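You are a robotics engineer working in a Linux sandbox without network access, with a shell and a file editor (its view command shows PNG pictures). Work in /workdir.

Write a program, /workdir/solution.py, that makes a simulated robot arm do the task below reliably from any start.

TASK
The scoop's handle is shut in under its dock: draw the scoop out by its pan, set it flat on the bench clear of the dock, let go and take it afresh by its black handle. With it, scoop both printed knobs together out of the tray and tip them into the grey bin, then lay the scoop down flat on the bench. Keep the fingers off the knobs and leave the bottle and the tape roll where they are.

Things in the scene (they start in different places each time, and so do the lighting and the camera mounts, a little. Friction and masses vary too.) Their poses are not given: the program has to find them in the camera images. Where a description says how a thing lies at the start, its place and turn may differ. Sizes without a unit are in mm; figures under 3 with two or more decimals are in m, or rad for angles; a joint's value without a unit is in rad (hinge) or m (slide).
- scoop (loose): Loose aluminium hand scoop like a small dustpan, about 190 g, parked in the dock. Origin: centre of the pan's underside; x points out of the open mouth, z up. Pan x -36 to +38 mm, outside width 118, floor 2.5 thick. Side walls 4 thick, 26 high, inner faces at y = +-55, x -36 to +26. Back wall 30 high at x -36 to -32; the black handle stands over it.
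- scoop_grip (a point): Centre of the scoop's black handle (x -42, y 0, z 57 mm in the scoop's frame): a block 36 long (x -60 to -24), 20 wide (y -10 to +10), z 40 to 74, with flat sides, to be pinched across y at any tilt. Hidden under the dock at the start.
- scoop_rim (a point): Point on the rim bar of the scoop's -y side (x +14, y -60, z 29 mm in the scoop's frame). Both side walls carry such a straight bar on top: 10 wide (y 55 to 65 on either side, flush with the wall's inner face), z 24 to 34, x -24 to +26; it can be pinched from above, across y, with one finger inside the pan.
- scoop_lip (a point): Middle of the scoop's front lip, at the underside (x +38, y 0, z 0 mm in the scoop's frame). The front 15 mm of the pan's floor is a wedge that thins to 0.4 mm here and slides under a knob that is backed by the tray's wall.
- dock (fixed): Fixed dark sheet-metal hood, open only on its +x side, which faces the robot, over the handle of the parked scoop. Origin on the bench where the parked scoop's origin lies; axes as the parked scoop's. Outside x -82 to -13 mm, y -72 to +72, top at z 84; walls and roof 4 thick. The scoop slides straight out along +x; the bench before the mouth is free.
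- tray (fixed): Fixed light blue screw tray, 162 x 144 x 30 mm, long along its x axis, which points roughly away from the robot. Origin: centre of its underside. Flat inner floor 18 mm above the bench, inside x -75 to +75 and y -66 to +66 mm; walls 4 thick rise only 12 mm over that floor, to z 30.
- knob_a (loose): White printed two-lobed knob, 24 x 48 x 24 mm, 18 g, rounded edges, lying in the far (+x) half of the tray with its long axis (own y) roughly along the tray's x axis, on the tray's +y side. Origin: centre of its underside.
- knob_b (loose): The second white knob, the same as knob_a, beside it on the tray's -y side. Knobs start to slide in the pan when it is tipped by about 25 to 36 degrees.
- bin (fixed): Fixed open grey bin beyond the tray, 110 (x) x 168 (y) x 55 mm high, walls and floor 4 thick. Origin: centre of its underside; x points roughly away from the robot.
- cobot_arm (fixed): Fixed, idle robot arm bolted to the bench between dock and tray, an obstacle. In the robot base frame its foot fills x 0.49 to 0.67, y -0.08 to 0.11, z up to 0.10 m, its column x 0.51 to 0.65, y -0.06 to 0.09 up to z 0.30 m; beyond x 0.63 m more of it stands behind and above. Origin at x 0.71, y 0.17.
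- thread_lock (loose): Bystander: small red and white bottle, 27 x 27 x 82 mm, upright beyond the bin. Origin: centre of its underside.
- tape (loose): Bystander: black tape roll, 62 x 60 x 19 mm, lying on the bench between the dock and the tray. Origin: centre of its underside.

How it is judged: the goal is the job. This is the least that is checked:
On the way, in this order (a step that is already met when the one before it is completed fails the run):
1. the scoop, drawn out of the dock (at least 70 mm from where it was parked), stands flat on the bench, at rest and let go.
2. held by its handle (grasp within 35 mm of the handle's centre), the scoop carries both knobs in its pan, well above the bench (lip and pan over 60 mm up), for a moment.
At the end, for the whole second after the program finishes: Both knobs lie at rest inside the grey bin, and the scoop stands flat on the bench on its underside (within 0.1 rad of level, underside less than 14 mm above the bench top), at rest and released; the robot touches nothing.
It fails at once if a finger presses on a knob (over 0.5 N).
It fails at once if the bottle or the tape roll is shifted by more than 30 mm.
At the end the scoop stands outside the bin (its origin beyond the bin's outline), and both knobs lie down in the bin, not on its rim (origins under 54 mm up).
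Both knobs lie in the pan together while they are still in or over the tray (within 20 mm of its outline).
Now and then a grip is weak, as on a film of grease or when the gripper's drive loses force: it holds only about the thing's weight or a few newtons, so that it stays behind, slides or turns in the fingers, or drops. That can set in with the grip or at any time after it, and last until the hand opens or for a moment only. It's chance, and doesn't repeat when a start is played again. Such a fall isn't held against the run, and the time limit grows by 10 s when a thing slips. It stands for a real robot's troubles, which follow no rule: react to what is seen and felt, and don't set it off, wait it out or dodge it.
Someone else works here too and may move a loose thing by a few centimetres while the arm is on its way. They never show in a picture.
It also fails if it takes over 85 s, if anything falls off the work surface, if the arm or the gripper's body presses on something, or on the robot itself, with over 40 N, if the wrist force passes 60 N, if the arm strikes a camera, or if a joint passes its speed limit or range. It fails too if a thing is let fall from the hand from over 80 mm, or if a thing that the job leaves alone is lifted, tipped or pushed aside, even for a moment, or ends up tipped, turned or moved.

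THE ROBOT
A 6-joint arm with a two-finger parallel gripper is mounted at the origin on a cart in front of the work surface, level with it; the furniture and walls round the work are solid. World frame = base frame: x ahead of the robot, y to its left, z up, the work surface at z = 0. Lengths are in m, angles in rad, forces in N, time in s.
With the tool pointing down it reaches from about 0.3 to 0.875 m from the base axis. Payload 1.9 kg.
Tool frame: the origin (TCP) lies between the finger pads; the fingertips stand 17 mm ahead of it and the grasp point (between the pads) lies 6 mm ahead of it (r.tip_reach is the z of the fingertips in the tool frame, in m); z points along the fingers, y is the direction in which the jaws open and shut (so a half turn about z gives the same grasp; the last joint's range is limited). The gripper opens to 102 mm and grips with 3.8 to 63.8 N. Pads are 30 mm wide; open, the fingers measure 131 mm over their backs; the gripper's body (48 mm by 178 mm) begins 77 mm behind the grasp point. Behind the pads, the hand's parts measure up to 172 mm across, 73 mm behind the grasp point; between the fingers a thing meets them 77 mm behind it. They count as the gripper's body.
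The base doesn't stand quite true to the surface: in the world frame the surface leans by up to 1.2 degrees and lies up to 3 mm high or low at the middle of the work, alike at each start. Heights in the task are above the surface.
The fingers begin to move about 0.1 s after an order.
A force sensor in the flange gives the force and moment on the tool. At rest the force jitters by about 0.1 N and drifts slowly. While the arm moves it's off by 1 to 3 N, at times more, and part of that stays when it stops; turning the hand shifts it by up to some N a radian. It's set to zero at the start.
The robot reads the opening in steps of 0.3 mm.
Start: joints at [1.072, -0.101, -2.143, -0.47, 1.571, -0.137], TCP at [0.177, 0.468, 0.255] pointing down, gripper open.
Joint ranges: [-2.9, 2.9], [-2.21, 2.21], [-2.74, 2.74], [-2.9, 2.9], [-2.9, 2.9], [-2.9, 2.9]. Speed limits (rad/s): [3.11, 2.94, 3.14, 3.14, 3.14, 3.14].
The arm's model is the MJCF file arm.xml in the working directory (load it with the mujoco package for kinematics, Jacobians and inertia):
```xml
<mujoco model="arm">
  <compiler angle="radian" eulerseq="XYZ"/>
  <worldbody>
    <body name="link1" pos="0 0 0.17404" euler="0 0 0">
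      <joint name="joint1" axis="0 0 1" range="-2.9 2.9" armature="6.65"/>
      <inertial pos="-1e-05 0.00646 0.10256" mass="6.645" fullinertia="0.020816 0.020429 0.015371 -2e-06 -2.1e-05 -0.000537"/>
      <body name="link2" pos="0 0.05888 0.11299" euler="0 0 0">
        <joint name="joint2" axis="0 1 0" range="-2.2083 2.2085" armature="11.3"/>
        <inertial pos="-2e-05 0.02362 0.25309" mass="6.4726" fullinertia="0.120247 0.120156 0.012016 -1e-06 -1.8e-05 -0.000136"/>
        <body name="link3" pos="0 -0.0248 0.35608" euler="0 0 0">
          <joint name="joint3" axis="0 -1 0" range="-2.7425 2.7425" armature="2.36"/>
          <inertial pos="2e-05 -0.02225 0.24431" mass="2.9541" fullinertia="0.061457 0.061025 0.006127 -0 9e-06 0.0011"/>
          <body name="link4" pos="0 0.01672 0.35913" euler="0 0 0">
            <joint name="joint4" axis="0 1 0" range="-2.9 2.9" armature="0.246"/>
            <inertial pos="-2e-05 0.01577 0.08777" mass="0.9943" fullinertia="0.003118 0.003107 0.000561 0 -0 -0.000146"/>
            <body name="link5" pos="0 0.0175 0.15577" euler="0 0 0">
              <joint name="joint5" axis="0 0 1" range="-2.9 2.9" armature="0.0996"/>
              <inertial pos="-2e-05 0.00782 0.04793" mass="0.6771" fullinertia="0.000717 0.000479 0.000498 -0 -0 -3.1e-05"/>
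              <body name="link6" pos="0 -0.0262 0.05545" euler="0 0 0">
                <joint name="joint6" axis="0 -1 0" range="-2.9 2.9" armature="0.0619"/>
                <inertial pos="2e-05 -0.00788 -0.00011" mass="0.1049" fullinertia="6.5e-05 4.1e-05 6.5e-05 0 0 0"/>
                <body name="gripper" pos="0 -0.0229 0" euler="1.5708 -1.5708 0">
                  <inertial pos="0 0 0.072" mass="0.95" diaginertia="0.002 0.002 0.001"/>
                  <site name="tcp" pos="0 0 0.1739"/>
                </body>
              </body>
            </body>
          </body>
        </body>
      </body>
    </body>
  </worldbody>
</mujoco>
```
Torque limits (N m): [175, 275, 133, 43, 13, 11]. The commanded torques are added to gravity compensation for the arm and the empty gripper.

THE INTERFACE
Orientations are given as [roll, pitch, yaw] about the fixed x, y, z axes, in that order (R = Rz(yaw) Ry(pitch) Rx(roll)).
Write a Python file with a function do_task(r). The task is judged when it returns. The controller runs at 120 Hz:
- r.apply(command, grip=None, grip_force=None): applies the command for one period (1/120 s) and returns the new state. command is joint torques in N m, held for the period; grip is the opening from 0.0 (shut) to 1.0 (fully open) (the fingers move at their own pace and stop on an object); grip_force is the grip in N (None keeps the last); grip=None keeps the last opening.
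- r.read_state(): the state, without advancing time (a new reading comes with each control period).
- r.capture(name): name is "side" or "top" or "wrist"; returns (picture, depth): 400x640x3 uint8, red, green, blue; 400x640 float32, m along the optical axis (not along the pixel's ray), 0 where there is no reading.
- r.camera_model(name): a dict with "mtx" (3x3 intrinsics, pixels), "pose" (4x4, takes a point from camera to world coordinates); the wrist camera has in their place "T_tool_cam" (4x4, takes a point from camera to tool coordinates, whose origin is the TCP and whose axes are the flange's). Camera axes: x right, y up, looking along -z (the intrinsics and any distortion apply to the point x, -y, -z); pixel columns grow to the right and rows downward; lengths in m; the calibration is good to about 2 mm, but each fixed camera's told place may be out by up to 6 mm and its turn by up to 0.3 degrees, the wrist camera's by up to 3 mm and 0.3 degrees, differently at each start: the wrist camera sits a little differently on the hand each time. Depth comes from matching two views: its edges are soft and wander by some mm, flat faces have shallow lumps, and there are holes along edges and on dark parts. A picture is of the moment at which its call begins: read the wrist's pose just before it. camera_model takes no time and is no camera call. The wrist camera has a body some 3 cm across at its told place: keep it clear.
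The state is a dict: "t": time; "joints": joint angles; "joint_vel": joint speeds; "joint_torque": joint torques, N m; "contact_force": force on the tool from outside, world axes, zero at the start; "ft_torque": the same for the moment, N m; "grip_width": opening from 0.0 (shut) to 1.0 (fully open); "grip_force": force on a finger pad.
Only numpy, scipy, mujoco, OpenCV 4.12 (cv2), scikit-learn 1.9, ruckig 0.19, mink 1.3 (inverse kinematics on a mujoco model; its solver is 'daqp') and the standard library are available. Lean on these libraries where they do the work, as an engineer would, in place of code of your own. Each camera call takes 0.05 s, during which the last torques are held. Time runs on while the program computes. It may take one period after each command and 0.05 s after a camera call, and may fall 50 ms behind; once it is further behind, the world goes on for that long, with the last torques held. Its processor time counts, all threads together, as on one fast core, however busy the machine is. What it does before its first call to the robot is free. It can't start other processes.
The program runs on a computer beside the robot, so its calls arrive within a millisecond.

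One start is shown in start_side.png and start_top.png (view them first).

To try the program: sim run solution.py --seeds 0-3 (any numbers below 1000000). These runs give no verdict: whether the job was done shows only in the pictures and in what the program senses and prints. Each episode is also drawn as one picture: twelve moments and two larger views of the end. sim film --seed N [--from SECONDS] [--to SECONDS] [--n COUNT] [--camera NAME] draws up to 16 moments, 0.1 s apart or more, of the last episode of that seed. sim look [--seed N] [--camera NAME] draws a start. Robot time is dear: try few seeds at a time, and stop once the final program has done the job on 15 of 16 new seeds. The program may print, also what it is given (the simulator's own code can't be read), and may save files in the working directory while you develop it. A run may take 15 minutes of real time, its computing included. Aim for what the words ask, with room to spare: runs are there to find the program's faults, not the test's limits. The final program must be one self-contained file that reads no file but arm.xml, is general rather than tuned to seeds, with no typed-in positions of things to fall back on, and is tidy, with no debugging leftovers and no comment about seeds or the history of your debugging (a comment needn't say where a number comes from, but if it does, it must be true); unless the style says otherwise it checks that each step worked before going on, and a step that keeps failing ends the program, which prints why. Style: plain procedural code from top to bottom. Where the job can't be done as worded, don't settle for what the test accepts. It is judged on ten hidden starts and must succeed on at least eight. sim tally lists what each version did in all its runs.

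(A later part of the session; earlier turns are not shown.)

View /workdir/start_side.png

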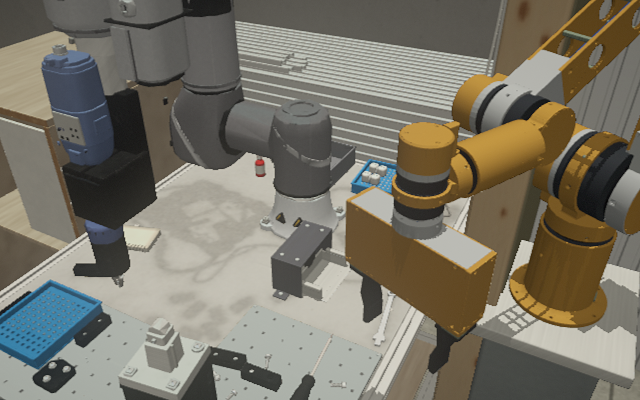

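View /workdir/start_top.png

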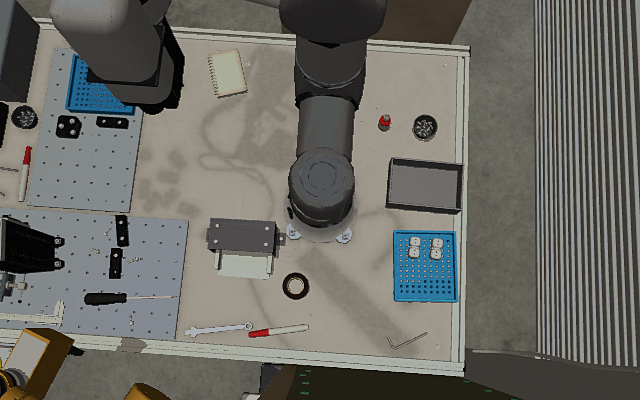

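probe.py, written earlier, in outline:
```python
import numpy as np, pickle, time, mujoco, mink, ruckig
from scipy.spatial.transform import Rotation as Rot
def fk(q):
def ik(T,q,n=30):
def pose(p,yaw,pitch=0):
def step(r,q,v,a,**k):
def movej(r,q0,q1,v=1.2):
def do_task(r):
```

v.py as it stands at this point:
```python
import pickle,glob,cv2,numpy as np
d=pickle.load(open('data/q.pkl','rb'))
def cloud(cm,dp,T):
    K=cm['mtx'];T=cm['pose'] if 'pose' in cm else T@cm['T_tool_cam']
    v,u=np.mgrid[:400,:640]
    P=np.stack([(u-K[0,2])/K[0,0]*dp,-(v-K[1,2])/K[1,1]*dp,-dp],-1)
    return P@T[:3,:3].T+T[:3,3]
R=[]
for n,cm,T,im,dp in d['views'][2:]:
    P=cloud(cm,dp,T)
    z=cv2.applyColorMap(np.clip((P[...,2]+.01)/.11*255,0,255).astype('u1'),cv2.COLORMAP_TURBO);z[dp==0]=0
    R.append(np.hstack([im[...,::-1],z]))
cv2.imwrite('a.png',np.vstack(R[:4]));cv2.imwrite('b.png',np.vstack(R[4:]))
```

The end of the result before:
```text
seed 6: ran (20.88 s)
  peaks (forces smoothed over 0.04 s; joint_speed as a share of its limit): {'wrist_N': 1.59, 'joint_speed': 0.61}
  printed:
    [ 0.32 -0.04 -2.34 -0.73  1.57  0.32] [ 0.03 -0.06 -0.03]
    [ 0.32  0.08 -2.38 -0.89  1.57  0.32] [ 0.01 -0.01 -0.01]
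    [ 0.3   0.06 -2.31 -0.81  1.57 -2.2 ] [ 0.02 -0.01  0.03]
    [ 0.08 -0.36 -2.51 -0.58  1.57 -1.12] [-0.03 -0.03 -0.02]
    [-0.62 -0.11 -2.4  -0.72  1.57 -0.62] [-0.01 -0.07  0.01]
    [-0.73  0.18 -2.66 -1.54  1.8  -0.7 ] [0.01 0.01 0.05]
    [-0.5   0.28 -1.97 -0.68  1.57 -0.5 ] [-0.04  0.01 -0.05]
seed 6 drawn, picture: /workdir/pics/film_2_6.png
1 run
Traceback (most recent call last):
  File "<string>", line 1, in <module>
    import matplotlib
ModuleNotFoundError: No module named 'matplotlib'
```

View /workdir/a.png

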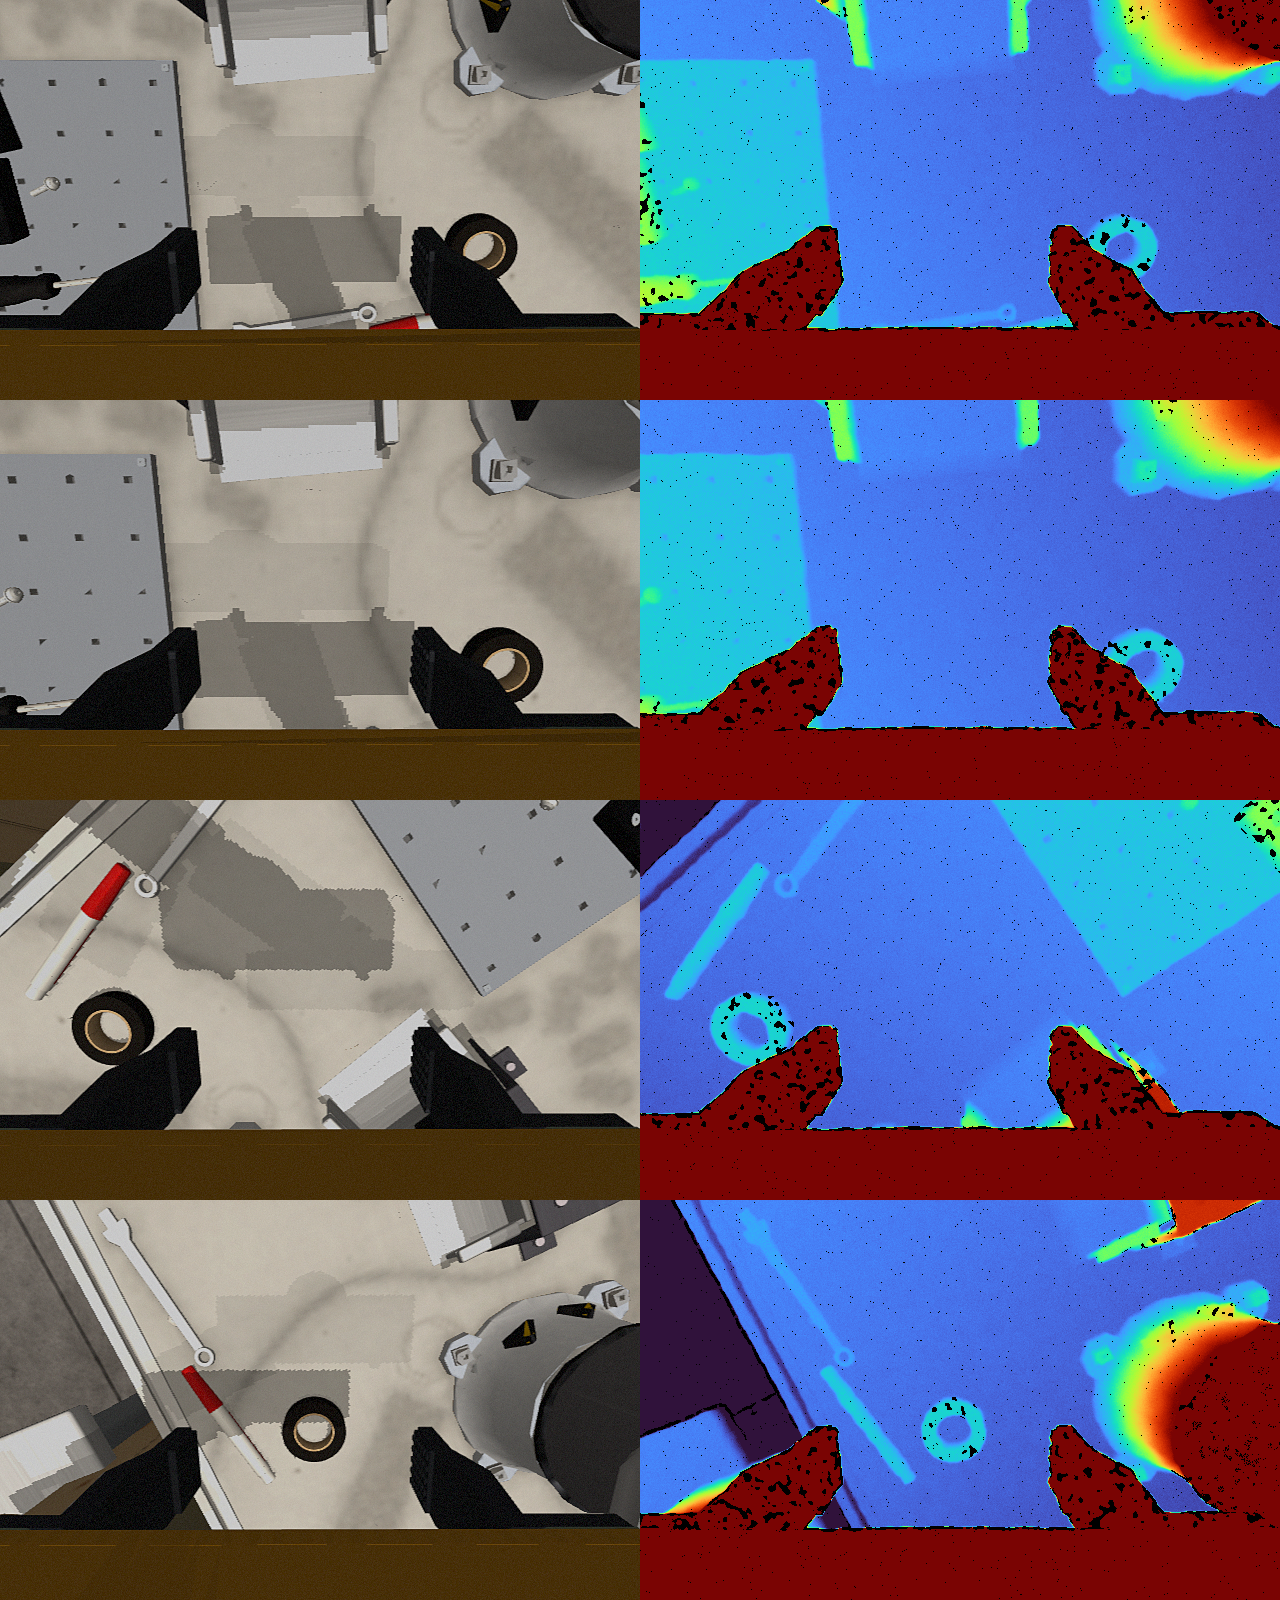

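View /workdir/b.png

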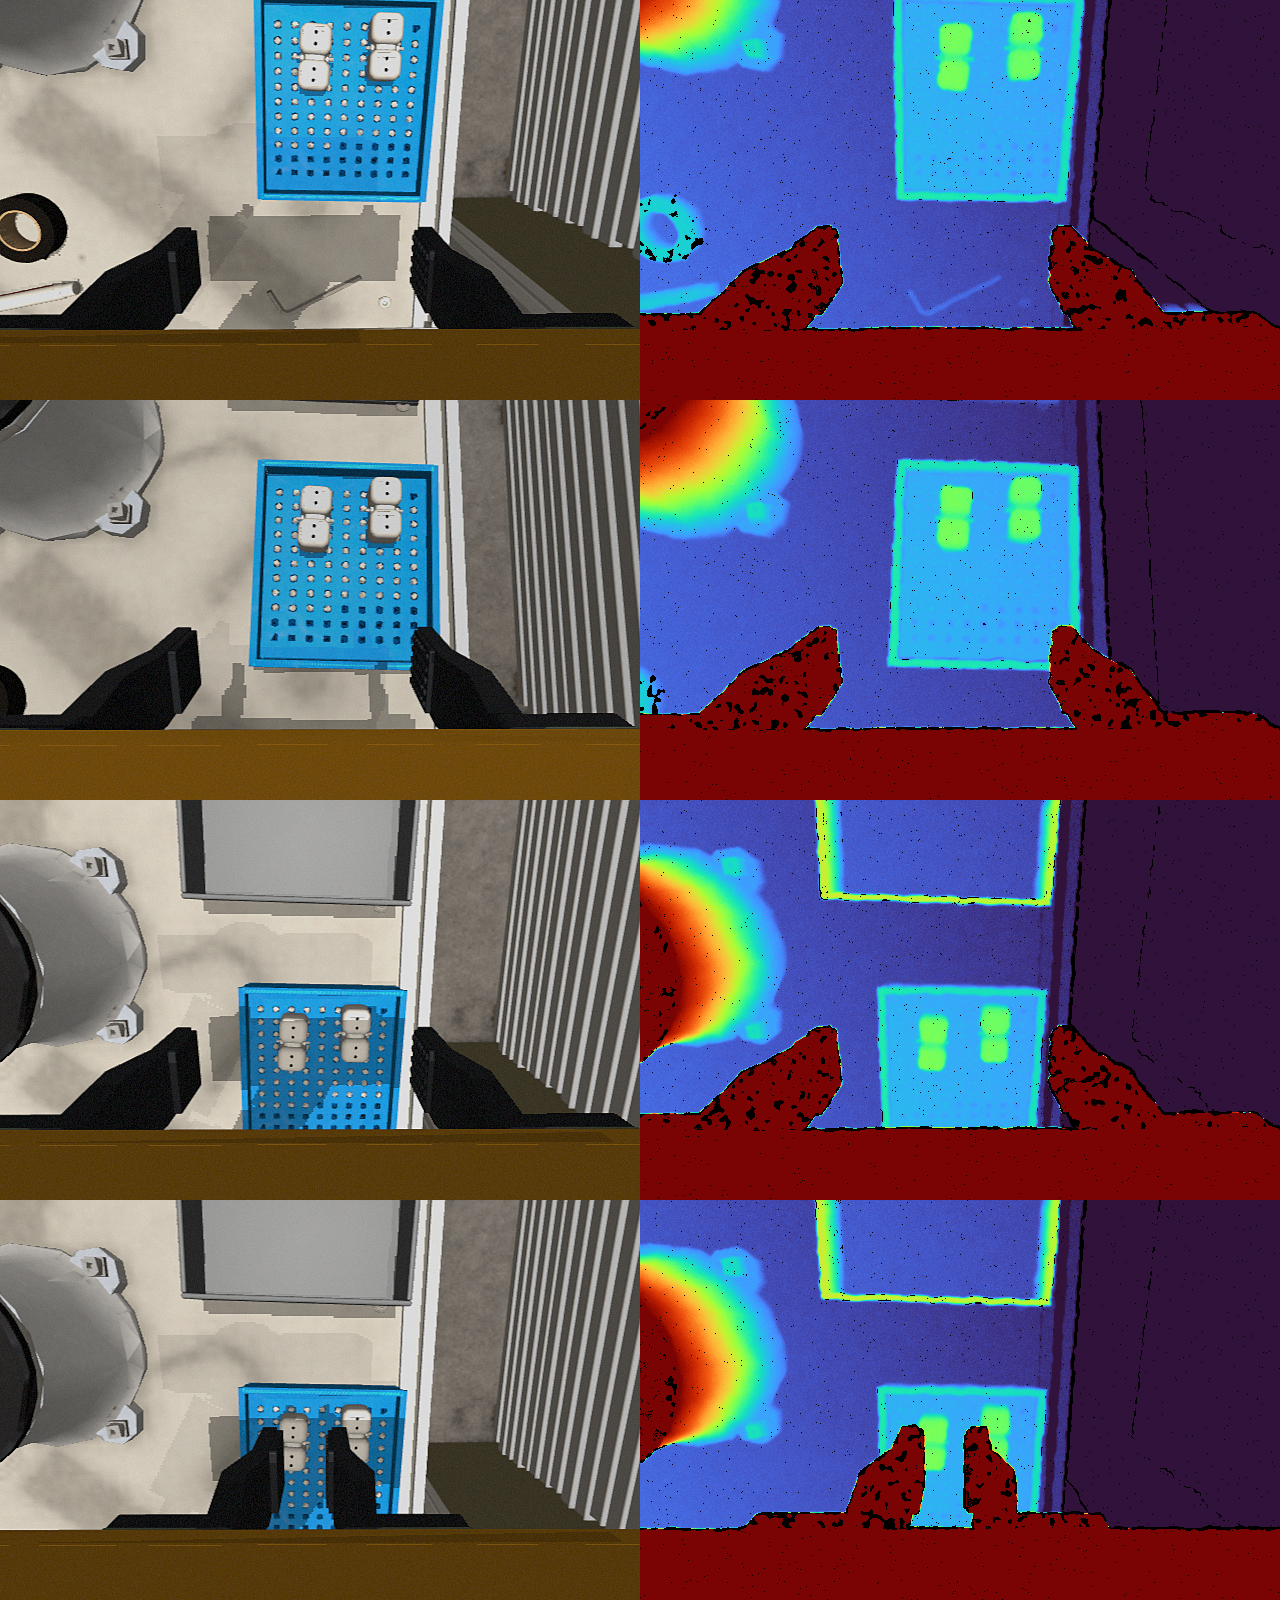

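```bash
cd /workdir; cat > plot.py <<'E'
import cv2,numpy as np
def plot(t,series,fn='a.png',W=1500,H=190):
    out=[]
    for name,Y in series:
        Y=np.asarray(Y).reshape(len(t),-1);im=np.full((H,W,3),255,'u1');lo,hi=Y.min(),Y.max()+1e-9
        X=(t-t[0])/(t[-1]-t[0])*(W-1)
        st=1 if t[-1]-t[0]<30 else 5
        for s in range(int(t[0])+1,int(t[-1])+1):
            if s%st==0:
                x=int((s-t[0])/(t[-1]-t[0])*W);cv2.line(im,(x,0),(x,H),(225,)*3);cv2.putText(im,str(s),(x,H-3),0,.35,(0,0,0))
        y0=int(H-5-(0-lo)/(hi-lo)*(H-10));cv2.line(im,(0,y0),(W,y0),(200,)*3)
        for k,c in zip(range(Y.shape[1]),[(0,0,255),(0,160,0),(255,0,0),(0,170,220),(200,0,200),(0,0,0)]):
            cv2.polylines(im,[np.c_[X,H-5-(Y[:,k]-lo)/(hi-lo)*(H-10)].astype('i4')],False,c,1)
        cv2.putText(im,f'{name} [{lo:.3g},{hi:.3g}]',(5,14),0,.5,(0,0,0));im[-1]=0;out.append(im)
    cv2.imwrite(fn,np.vstack(out))
E
cat > v2.py <<'E'
import pickle,numpy as np
from plot import plot
from probe import *
np.set_printoptions(precision=3,suppress=True,linewidth=150)
d=pickle.load(open('data/q.pkl','rb'));L=d['log'];t=L[:,0]
ep=np.array([(fk(l[19:25])-fk(l[1:7]))[:3,3] for l in L])*1e3
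plot(t,[('v',L[:,7:13]),('err mrad',(L[:,1:7]-L[:,19:25])*1e3),('ep',ep),('fb123',L[:,51:54]),('fb456',L[:,54:57]),('F',L[:,37:40]),('T',L[:,40:43]),('g',L[:,43])])
for j in range(6):
    v=L[:,7+j];k=abs(v)>.02;A=np.c_[np.sign(v),v,L[:,13+j],v*0+1][k];print(j,np.linalg.lstsq(A,L[k,51+j],rcond=None)[0], L[-40:,25+j].std(),L[-40:,19+j].std())
q0=np.array([-.6,0,-2.4,-.7,1.57,-.6])
for x in (.34,.38,.42):
  for p in (0,-.2,-.35,-.5): print(x,p,ik(pose([x,-.19,.085],0,p),q0))
for p in (0,.3,.6,.9): print(p,ik(pose([.62,-.2,.16],0,p),q0))
for az in (180,160,140,120):
  for p in (0,-.3):print(az,p,ik(pose([.42,.21,.06],np.radians(az),p),np.array([.3,0,-2.3,-.8,1.57,-2.2])))
E
python3 v2.py
```

View /workdir/a.png

View /workdir/pics/film_2_6.png

```text
0 [ 2.66   1.725 -0.035  0.016] 0.0011144435022364283 6.775641745108266e-06
1 [ 3.185  1.02   0.079 -0.014] 0.0010795102094752521 9.035263360648203e-06
2 [1.858 1.019 0.051 0.011] 0.0011621649350286943 7.526014497254436e-06
3 [ 0.77   0.345  0.001 -0.006] 0.001452241841431445 6.330539481514932e-06
4 [0.203 0.105 0.011 0.   ] 0.0012863039550639916 7.548044683070725e-06
5 [0.167 0.108 0.002 0.001] 0.0009211712194156935 7.2864588282758276e-06
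0.34 0 [-0.686  0.107 -2.652 -1.188  1.571 -0.686]
0.34 -0.2 [-0.763  0.28  -2.743 -1.596  1.708 -0.754]
0.34 -0.35 [-0.819  0.542 -2.743 -1.956  1.823 -0.788]
0.34 -0.5 [-0.886  0.853 -2.743 -2.359  1.951 -0.82 ]
0.38 0 [-0.625  0.182 -2.548 -1.16   1.571 -0.625]
0.38 -0.2 [-0.693  0.319 -2.657 -1.559  1.698 -0.683]
0.38 -0.35 [-0.751  0.507 -2.705 -1.903  1.807 -0.72 ]
0.38 -0.5 [-0.815  0.755 -2.716 -2.259  1.927 -0.749]
0.42 0 [-0.574  0.253 -2.441 -1.123  1.571 -0.574]
0.42 -0.2 [-0.631  0.365 -2.552 -1.509  1.688 -0.622]
0.42 -0.35 [-0.68   0.521 -2.603 -1.83   1.788 -0.65 ]
0.42 -0.5 [-0.733  0.728 -2.618 -2.16   1.897 -0.669]
0 [-0.417  0.454 -1.791 -0.674  1.571 -0.417]
0.3 [-0.379  0.55  -1.479 -0.179  1.461 -0.364]
0.6 [-0.351  0.753 -1.067  0.322  1.376 -0.293]
0.9 [-0.33   1.133 -0.376  0.935  1.314 -0.21 ]
180 0 [ 0.318  0.367 -2.417 -1.213  1.571 -2.824]
180 -0.3 [ 0.279  0.322 -2.196 -0.658  1.652 -2.875]
160 0 [ 0.318  0.367 -2.417 -1.213  1.571 -2.475]
160 -0.3 [ 0.239  0.315 -2.244 -0.736  1.735 -2.575]
140 0 [ 0.318  0.367 -2.417 -1.213  1.571 -2.126]
140 -0.3 [ 0.205  0.316 -2.311 -0.867  1.805 -2.261]
120 0 [ 0.318  0.367 -2.417 -1.213  1.571 -1.777]
120 -0.3 [ 0.182  0.337 -2.388 -1.051  1.853 -1.927]
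```

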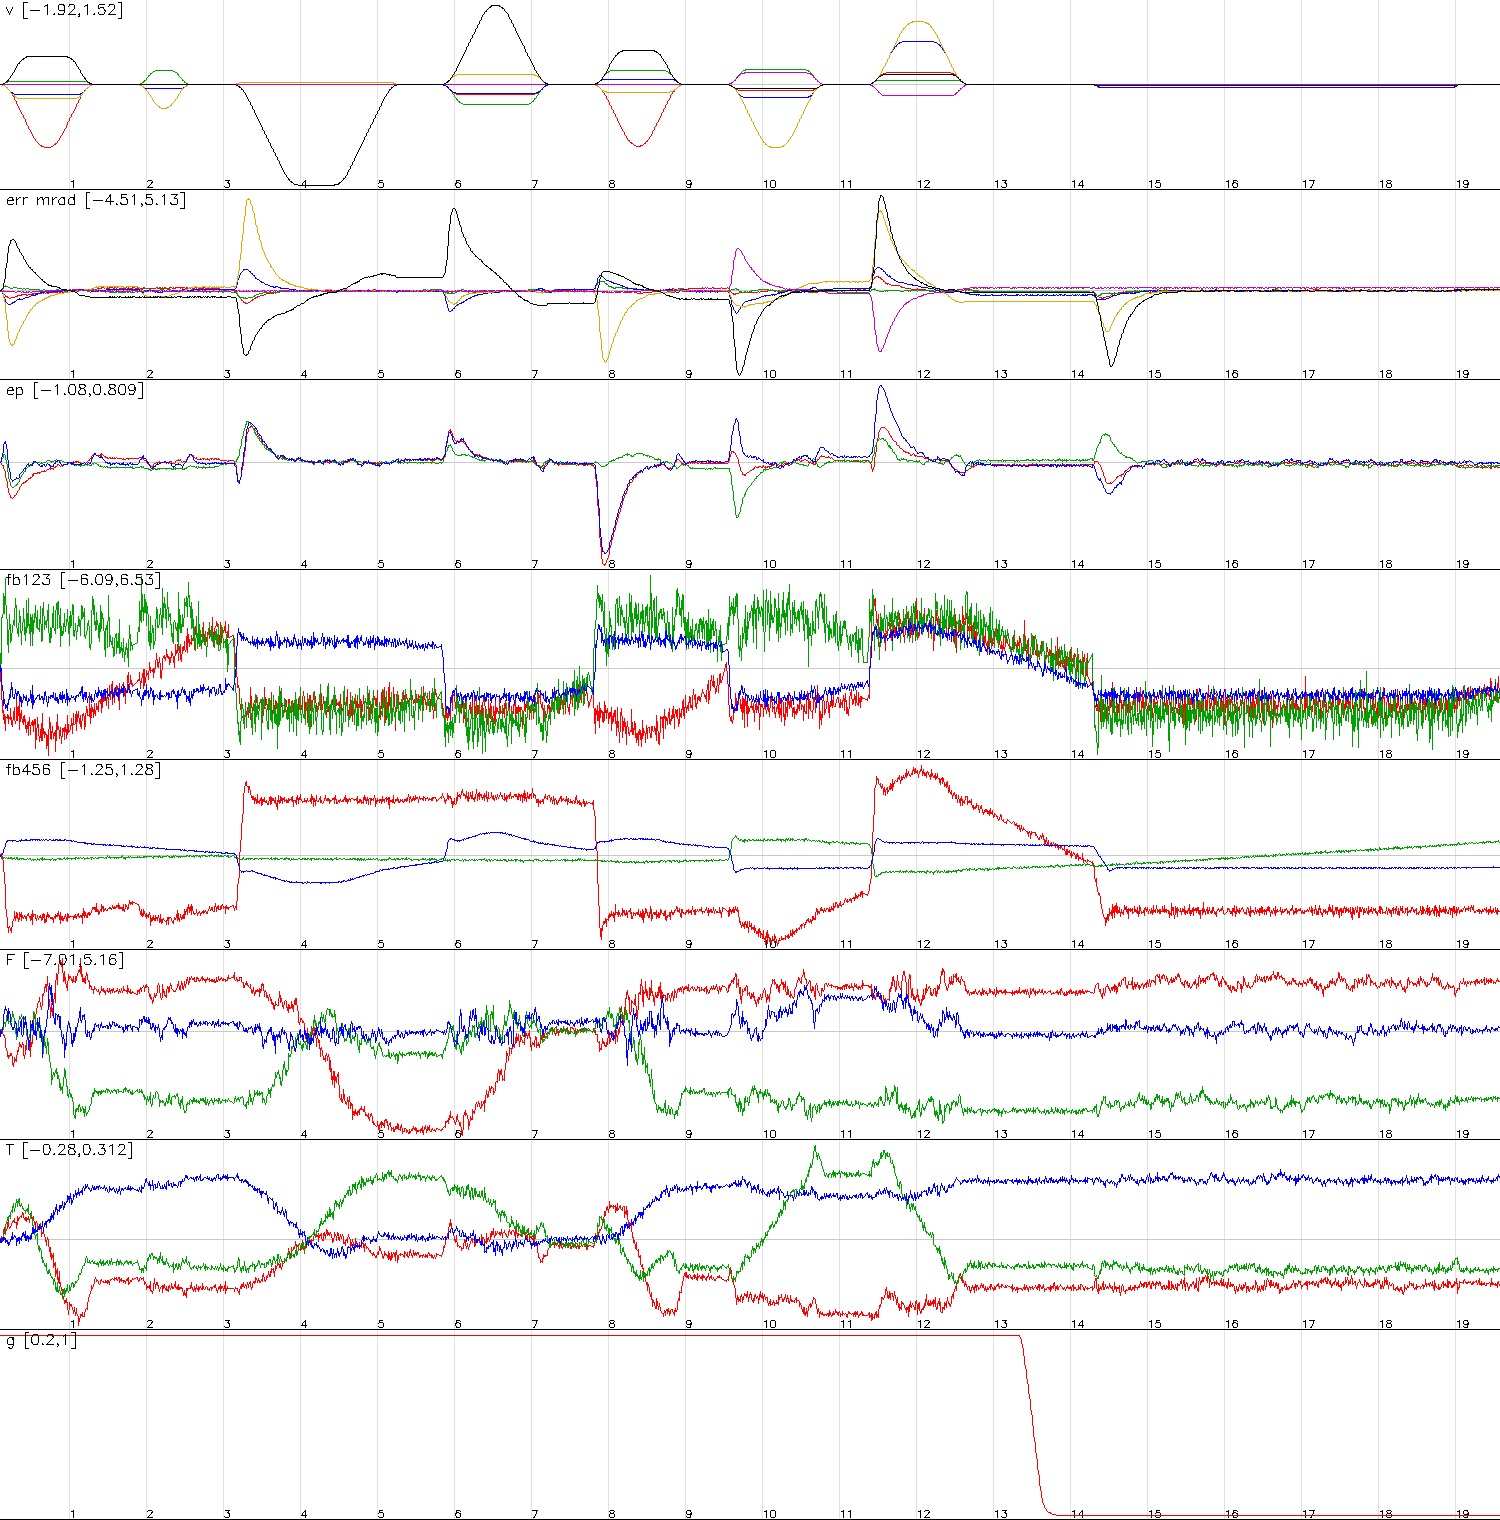

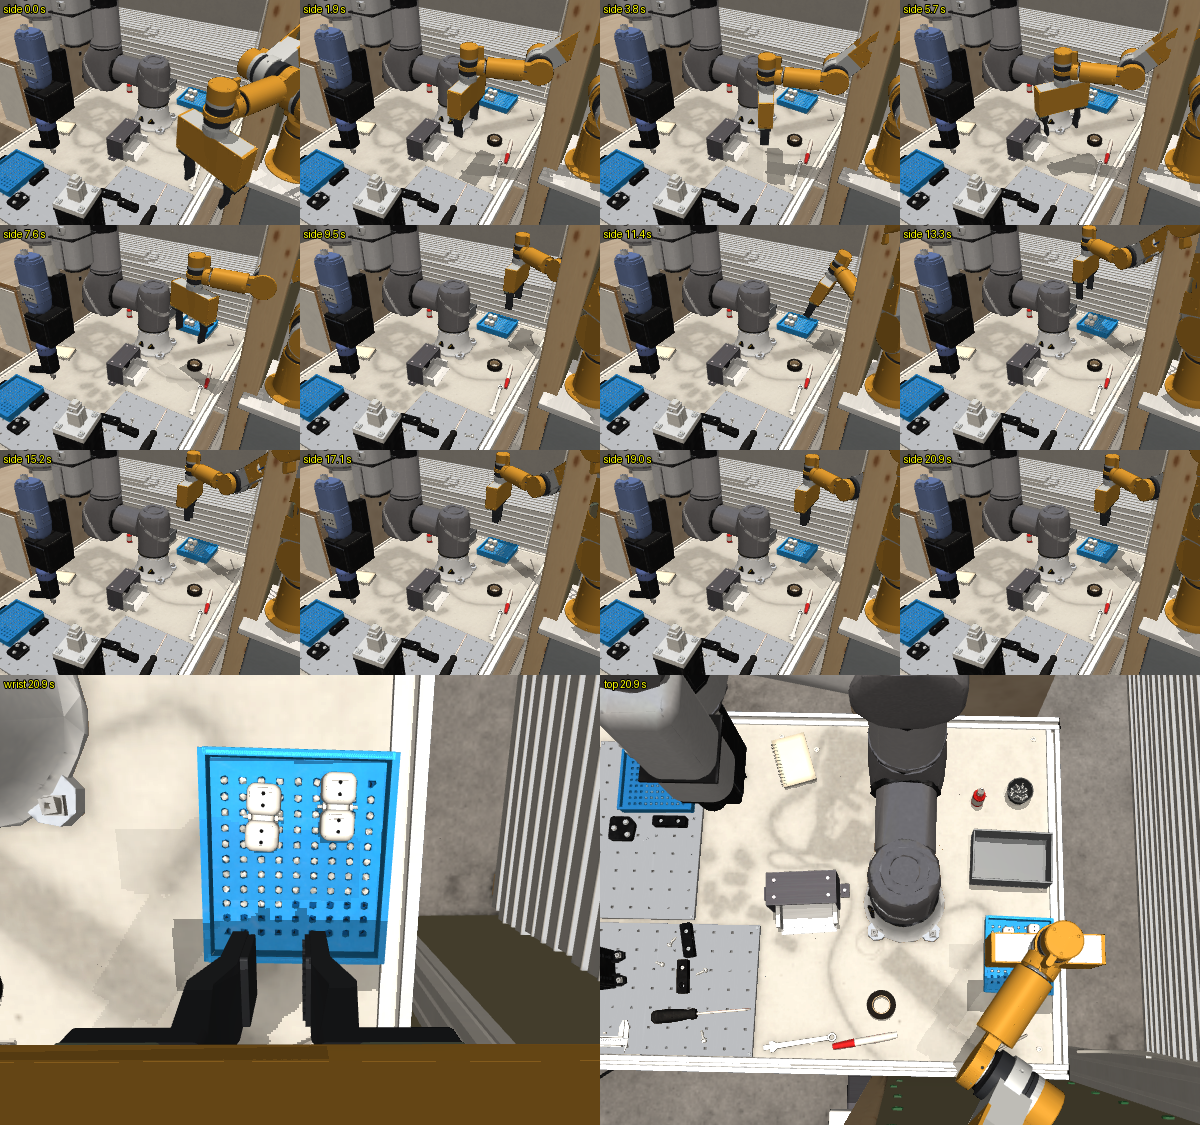

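```bash
cd /workdir; cat > v3.py <<'E'
exec(open('v.py').read().split('R=[]')[0])
Ps=np.vstack([cloud(cm,dp,T)[dp>0] for n,cm,T,im,dp in d['views'][:2]]+[cloud(cm,dp,T)[dp>.24] for n,cm,T,im,dp in d['views'][2:]])
def hm(Ps,lo,hi):
    H=np.full((300,400),-1.);i=((1.1-Ps[:,0])/.004).astype(int);j=((.8-Ps[:,1])/.004).astype(int);k=(i>=0)&(i<300)&(j>=0)&(j<400)
    np.maximum.at(H,(i[k],j[k]),Ps[k,2]);z=cv2.applyColorMap(np.clip((H-lo)/(hi-lo)*255,0,255).astype('u1'),cv2.COLORMAP_TURBO);z[H==-1]=0
    z=cv2.resize(z,None,fx=3,fy=3,interpolation=0)
    for x in np.arange(0,1.1,.1): cv2.line(z,(0,int((1.1-x)*750)),(1200,int((1.1-x)*750)),(128,)*3);cv2.putText(z,'%.1f'%x,(0,int((1.1-x)*750)),0,.5,(255,)*3)
    for y in np.arange(-.7,.8,.1): cv2.line(z,(int((.8-y)*750),0),(int((.8-y)*750),900),(128,)*3);cv2.putText(z,'%.1f'%y,(int((.8-y)*750),15),0,.5,(255,)*3)
    return z
cv2.imwrite('a.png',np.vstack([hm(Ps,-.05,.8),hm(Ps,-.015,.06)]))
for n,cm,T,im,dp in d['views']:
    P=cloud(cm,dp,T)[dp>0];P=P[(abs(P[:,2])<.012)&(P[:,0]>.3)&(P[:,1]>-.27)&(P[:,1]<.28)&(P[:,0]<.8)];A=np.c_[P[:,:2]-[.45,0],np.ones(len(P))];k=np.ones(len(P),bool)
    for i in range(8): c=np.linalg.lstsq(A[k],P[k,2],rcond=None)[0];e=P[:,2]-A@c;k=abs(e)<2*e[k].std()+.0005
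    print(n,c,e[k].std())
E
python3 v3.py
```

View /workdir/a.png

```text
top [-0.00416641  0.01498492  0.00148324] 0.0028754838313670102
side [-0.00460058  0.01773321  0.00265991] 0.002091218838596712
wrist [-0.00595942  0.02073749  0.00152659] 0.0008397747244995749
wrist [-0.00626691  0.02088147  0.00151214] 0.0007893476448303275
wrist [-0.00603518  0.01743539  0.00213983] 0.0007387408167564572
wrist [-0.00886735  0.01807669  0.00168177] 0.0007724725687267367
wrist [-0.00928467  0.0198346   0.00177753] 0.0007318614376985416
wrist [-0.00933042  0.01960161  0.00158017] 0.0007052625925211648
wrist [-0.00081339  0.01171488  0.00085988] 0.0016234669798264843
wrist [-0.00235157  0.0124078   0.00123341] 0.0015754719663777133
```

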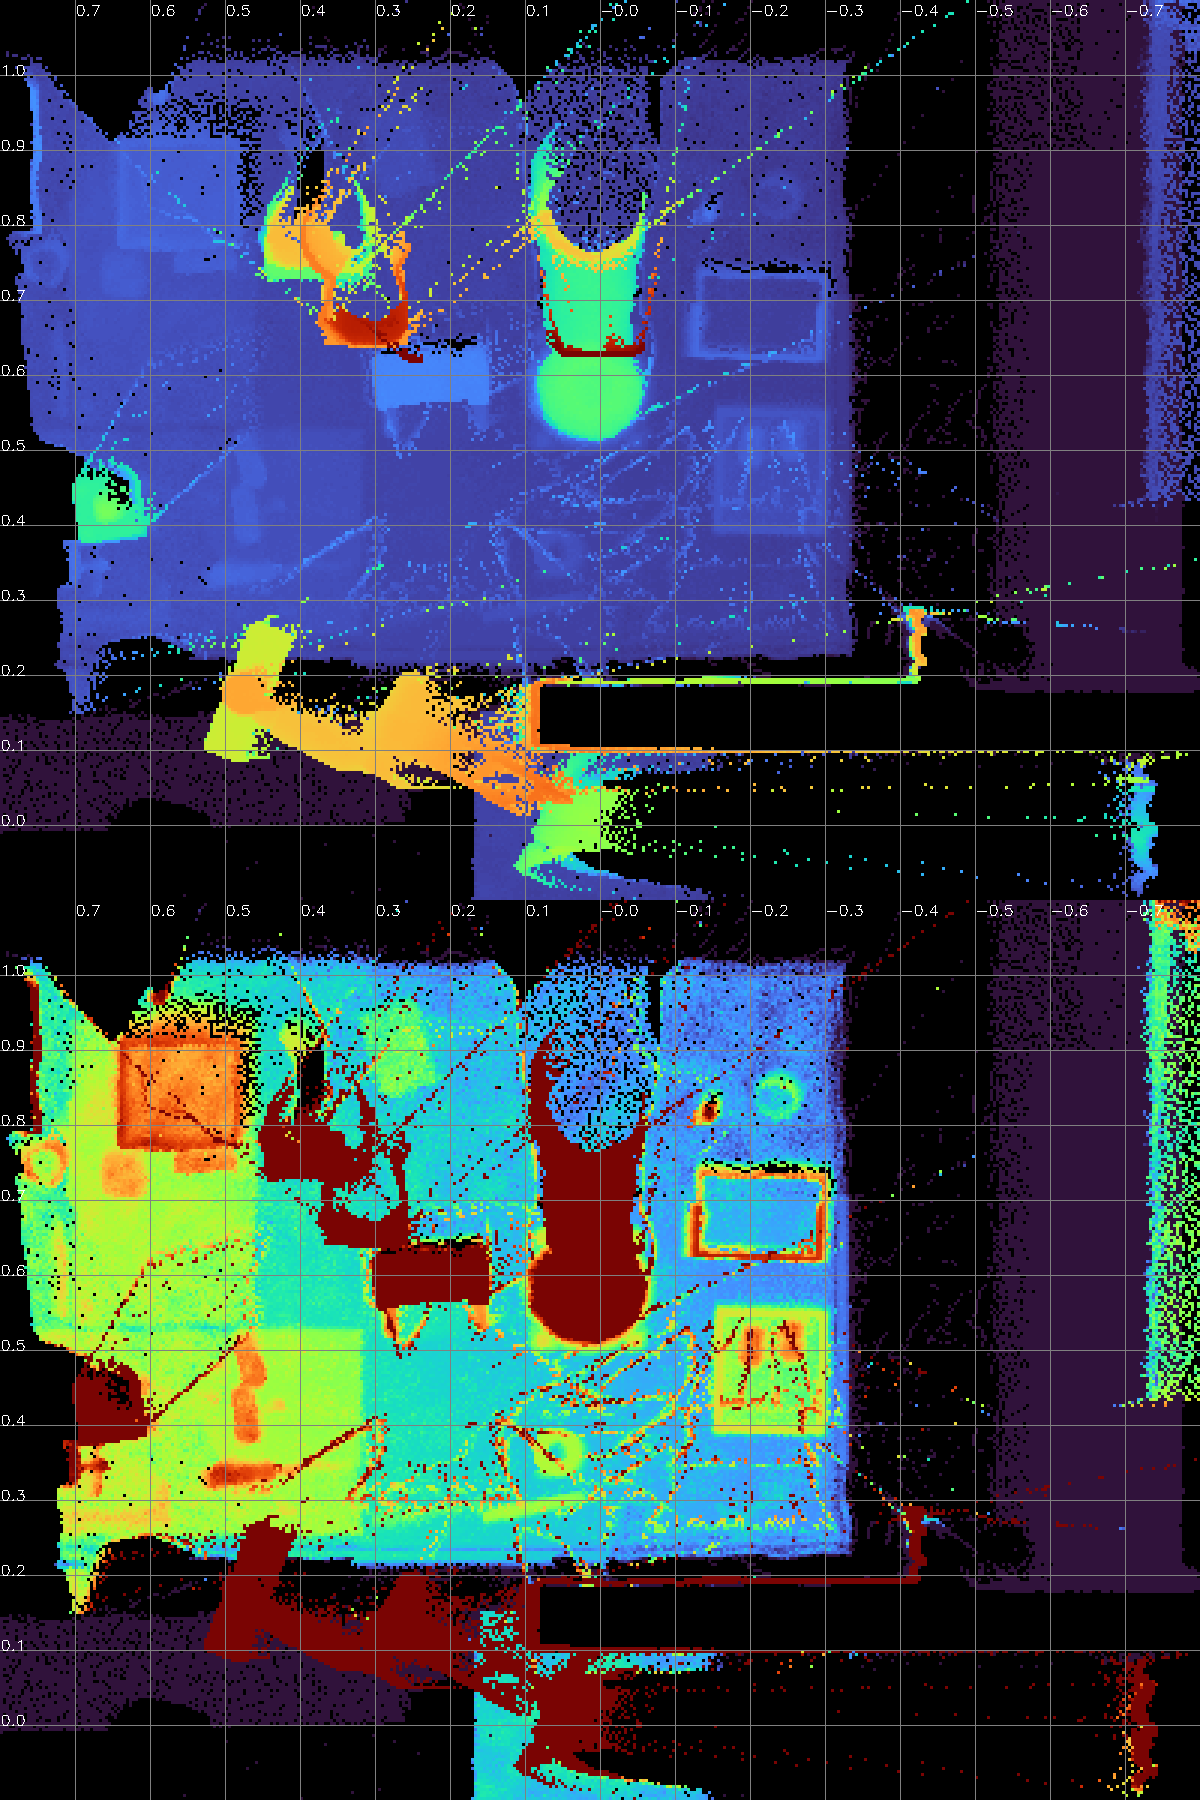

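```bash
cd /workdir; rm data/p_*; cat > snap.py <<'E'
import pickle,time
def do_task(r):
    pickle.dump((r.camera_model('top'),)+tuple(r.capture('top')),open('data/top_%d.pkl'%(time.time_ns()),'wb'))
E
sim run snap.py --seeds 0-15 | tail -3
cat > v4.py <<'E'
import pickle,glob,cv2,numpy as np
from scipy import ndimage as ni
exec(open('v.py').read().split('R=[]')[0])
for f in sorted(glob.glob('data/top_*')):
    cm,im,dp=pickle.load(open(f,'rb'));P=cloud(cm,dp,None)
    Q=P[(dp>0)&(abs(P[...,2])<.02)&(P[...,0]>.3)&(P[...,1]>-.27)&(P[...,1]<.3)&(P[...,0]<.8)];A=np.c_[Q[:,:2],np.ones(len(Q))];k=np.ones(len(Q),bool)
    for i in range(8): c=np.linalg.lstsq(A[k],Q[k,2],rcond=None)[0];e=Q[:,2]-A@c;k=abs(e)<2*e[k].std()+.0005
    h=P[...,2]-P[...,:2]@c[:2]-c[2];hsv=cv2.cvtColor(im,cv2.COLOR_RGB2HSV)
    blue=(abs(hsv[...,0]-100.)<12)&(hsv[...,1]>130)
    s=''
    for n,m,sz in [('dock',abs(h-.084)<.012,(69,144)),('tray',blue&(h>.008)&(h<.04),(144,162)),('bin',(h>.028)&(h<.07),(110,168)),('tape',(hsv[...,2]<45)&(h<.03)&(h>.008),(60,60))]:
        m=m&(dp>0);lab,N=ni.label(cv2.morphologyEx(m.astype('u1'),cv2.MORPH_CLOSE,np.ones((3,3))));best=[]
        for i,sl in enumerate(ni.find_objects(lab)):
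            p=P[sl][(lab[sl]==i+1)&m[sl]]
            if len(p)<100: continue
            (x,y),wh,a=cv2.minAreaRect((p[:,:2]*1e3).astype('f4'));best.append((np.abs(np.sort(wh)-sz).sum(),x,y,*np.sort(wh),(a+45)%90-45))
        best.sort();s+=' %s e%.0f/%.0f (%.0f,%.0f) %.0fx%.0f %.1f |'%(n,best[0][0],best[1][0] if len(best)>1 else -1,*best[0][1:])
    print(s,c.round(4))
E
python3 v4.py
```

```text
seed 15: ran (1.35 s)
  peaks (forces smoothed over 0.04 s; joint_speed as a share of its limit): {'wrist_N': 0.02, 'joint_speed': 0.0}
16 run
 dock e3/37 (638,237) 68x146 -6.0 | tray e3/92 (495,-238) 146x163 -5.7 | bin e25/28 (689,-215) 122x181 3.1 | tape e5/8 (405,45) 57x58 0.0 | [-0.0081  0.0166  0.0065]
 dock e7/10 (662,248) 70x138 9.6 | tray e4/86 (481,-231) 147x163 1.2 | bin e19/23 (674,-221) 123x175 -2.1 | tape e5/8 (381,70) 57x57 44.6 | [-0.0055  0.015   0.0002]
 dock e3/50 (599,214) 66x144 -9.3 | tray e2/82 (477,-198) 146x162 -4.5 | bin e18/37 (679,-180) 121x175 -4.4 | tape e6/6 (734,634) 55x59 -4.8 | [-0.0028  0.0185  0.0087]
 dock e2/117 (599,231) 70x145 10.4 | tray e5/86 (429,-221) 148x163 5.0 | bin e14/24 (609,-226) 119x173 -1.0 | tape e6/10 (730,640) 57x57 2.7 | [-0.0087  0.0212 -0.0029]
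 dock e4/113 (626,219) 68x142 0.4 | tray e3/85 (431,-200) 146x161 -4.4 | bin e17/31 (603,-200) 116x179 -4.3 | tape e5/5 (412,63) 57x58 16.6 | [-0.0107  0.0179  0.0011]
 dock e7/63 (596,223) 67x148 4.9 | tray e1/93 (474,-231) 144x163 -1.6 | bin e22/34 (684,-216) 126x175 -3.0 | tape e7/13 (730,631) 56x58 -7.2 | [-0.0044  0.0153  0.0035]
 dock e5/41 (498,204) 66x142 -10.8 | tray e2/84 (464,-206) 146x163 -2.7 | bin e16/33 (391,666) 98x172 -30.1 | tape e5/7 (731,631) 55x60 -1.8 | [-0.0084  0.0173  0.0035]
 dock e2/6 (583,225) 68x145 -2.6 | tray e2/95 (432,-194) 146x162 -3.0 | bin e16/20 (608,-187) 120x174 3.3 | tape e8/10 (731,632) 54x63 -0.6 | [0.0001 0.0177 0.0001]
 dock e4/28 (555,210) 67x142 -0.3 | tray e3/76 (429,-196) 147x162 3.4 | bin e20/24 (641,-205) 123x175 -1.0 | tape e7/8 (393,-13) 56x57 15.9 | [-0.0079  0.0171  0.0069]
 dock e2/52 (591,223) 70x143 -6.8 | tray e3/89 (469,-224) 147x162 2.8 | bin e20/22 (651,-200) 120x178 5.0 | tape e5/7 (406,46) 56x59 -8.6 | [-0.007   0.0168  0.0031]
 dock e4/91 (606,230) 65x145 -1.6 | tray e1/93 (500,-204) 144x161 -3.7 | bin e20/34 (669,-200) 120x178 5.0 | tape e6/27 (733,635) 55x59 1.4 | [-0.0057  0.0217  0.0011]
 dock e3/36 (636,241) 68x142 3.7 | tray e5/89 (489,-207) 146x164 -5.0 | bin e18/19 (547,15) 99x160 -0.6 | tape e8/10 (395,12) 55x58 -43.3 | [-0.0085  0.0169  0.0006]
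 dock e4/43 (632,247) 66x143 9.4 | tray e2/97 (480,-203) 145x163 -3.8 | bin e12/23 (557,26) 101x165 -10.5 | tape e3/9 (733,635) 57x60 0.9 | [-0.001   0.0222 -0.0006]
 dock e2/63 (641,243) 71x143 14.9 | tray e2/86 (510,-236) 145x162 -3.3 | bin e19/42 (666,-224) 122x175 -5.2 | tape e8/29 (737,632) 55x56 3.7 | [-0.0037  0.0179  0.0046]
 dock e3/58 (534,219) 68x146 -13.9 | tray e3/82 (443,-201) 146x163 4.5 | bin e20/35 (620,-190) 121x177 2.5 | tape e7/10 (396,25) 55x57 0.4 | [-0.009   0.016   0.0067]
 dock e7/88 (599,226) 67x139 13.4 | tray e1/89 (507,-185) 145x163 -5.0 | bin e21/29 (689,-196) 124x175 -2.5 | tape e6/47 (730,639) 55x59 0.5 | [-0.0074  0.0186  0.002 ]
```

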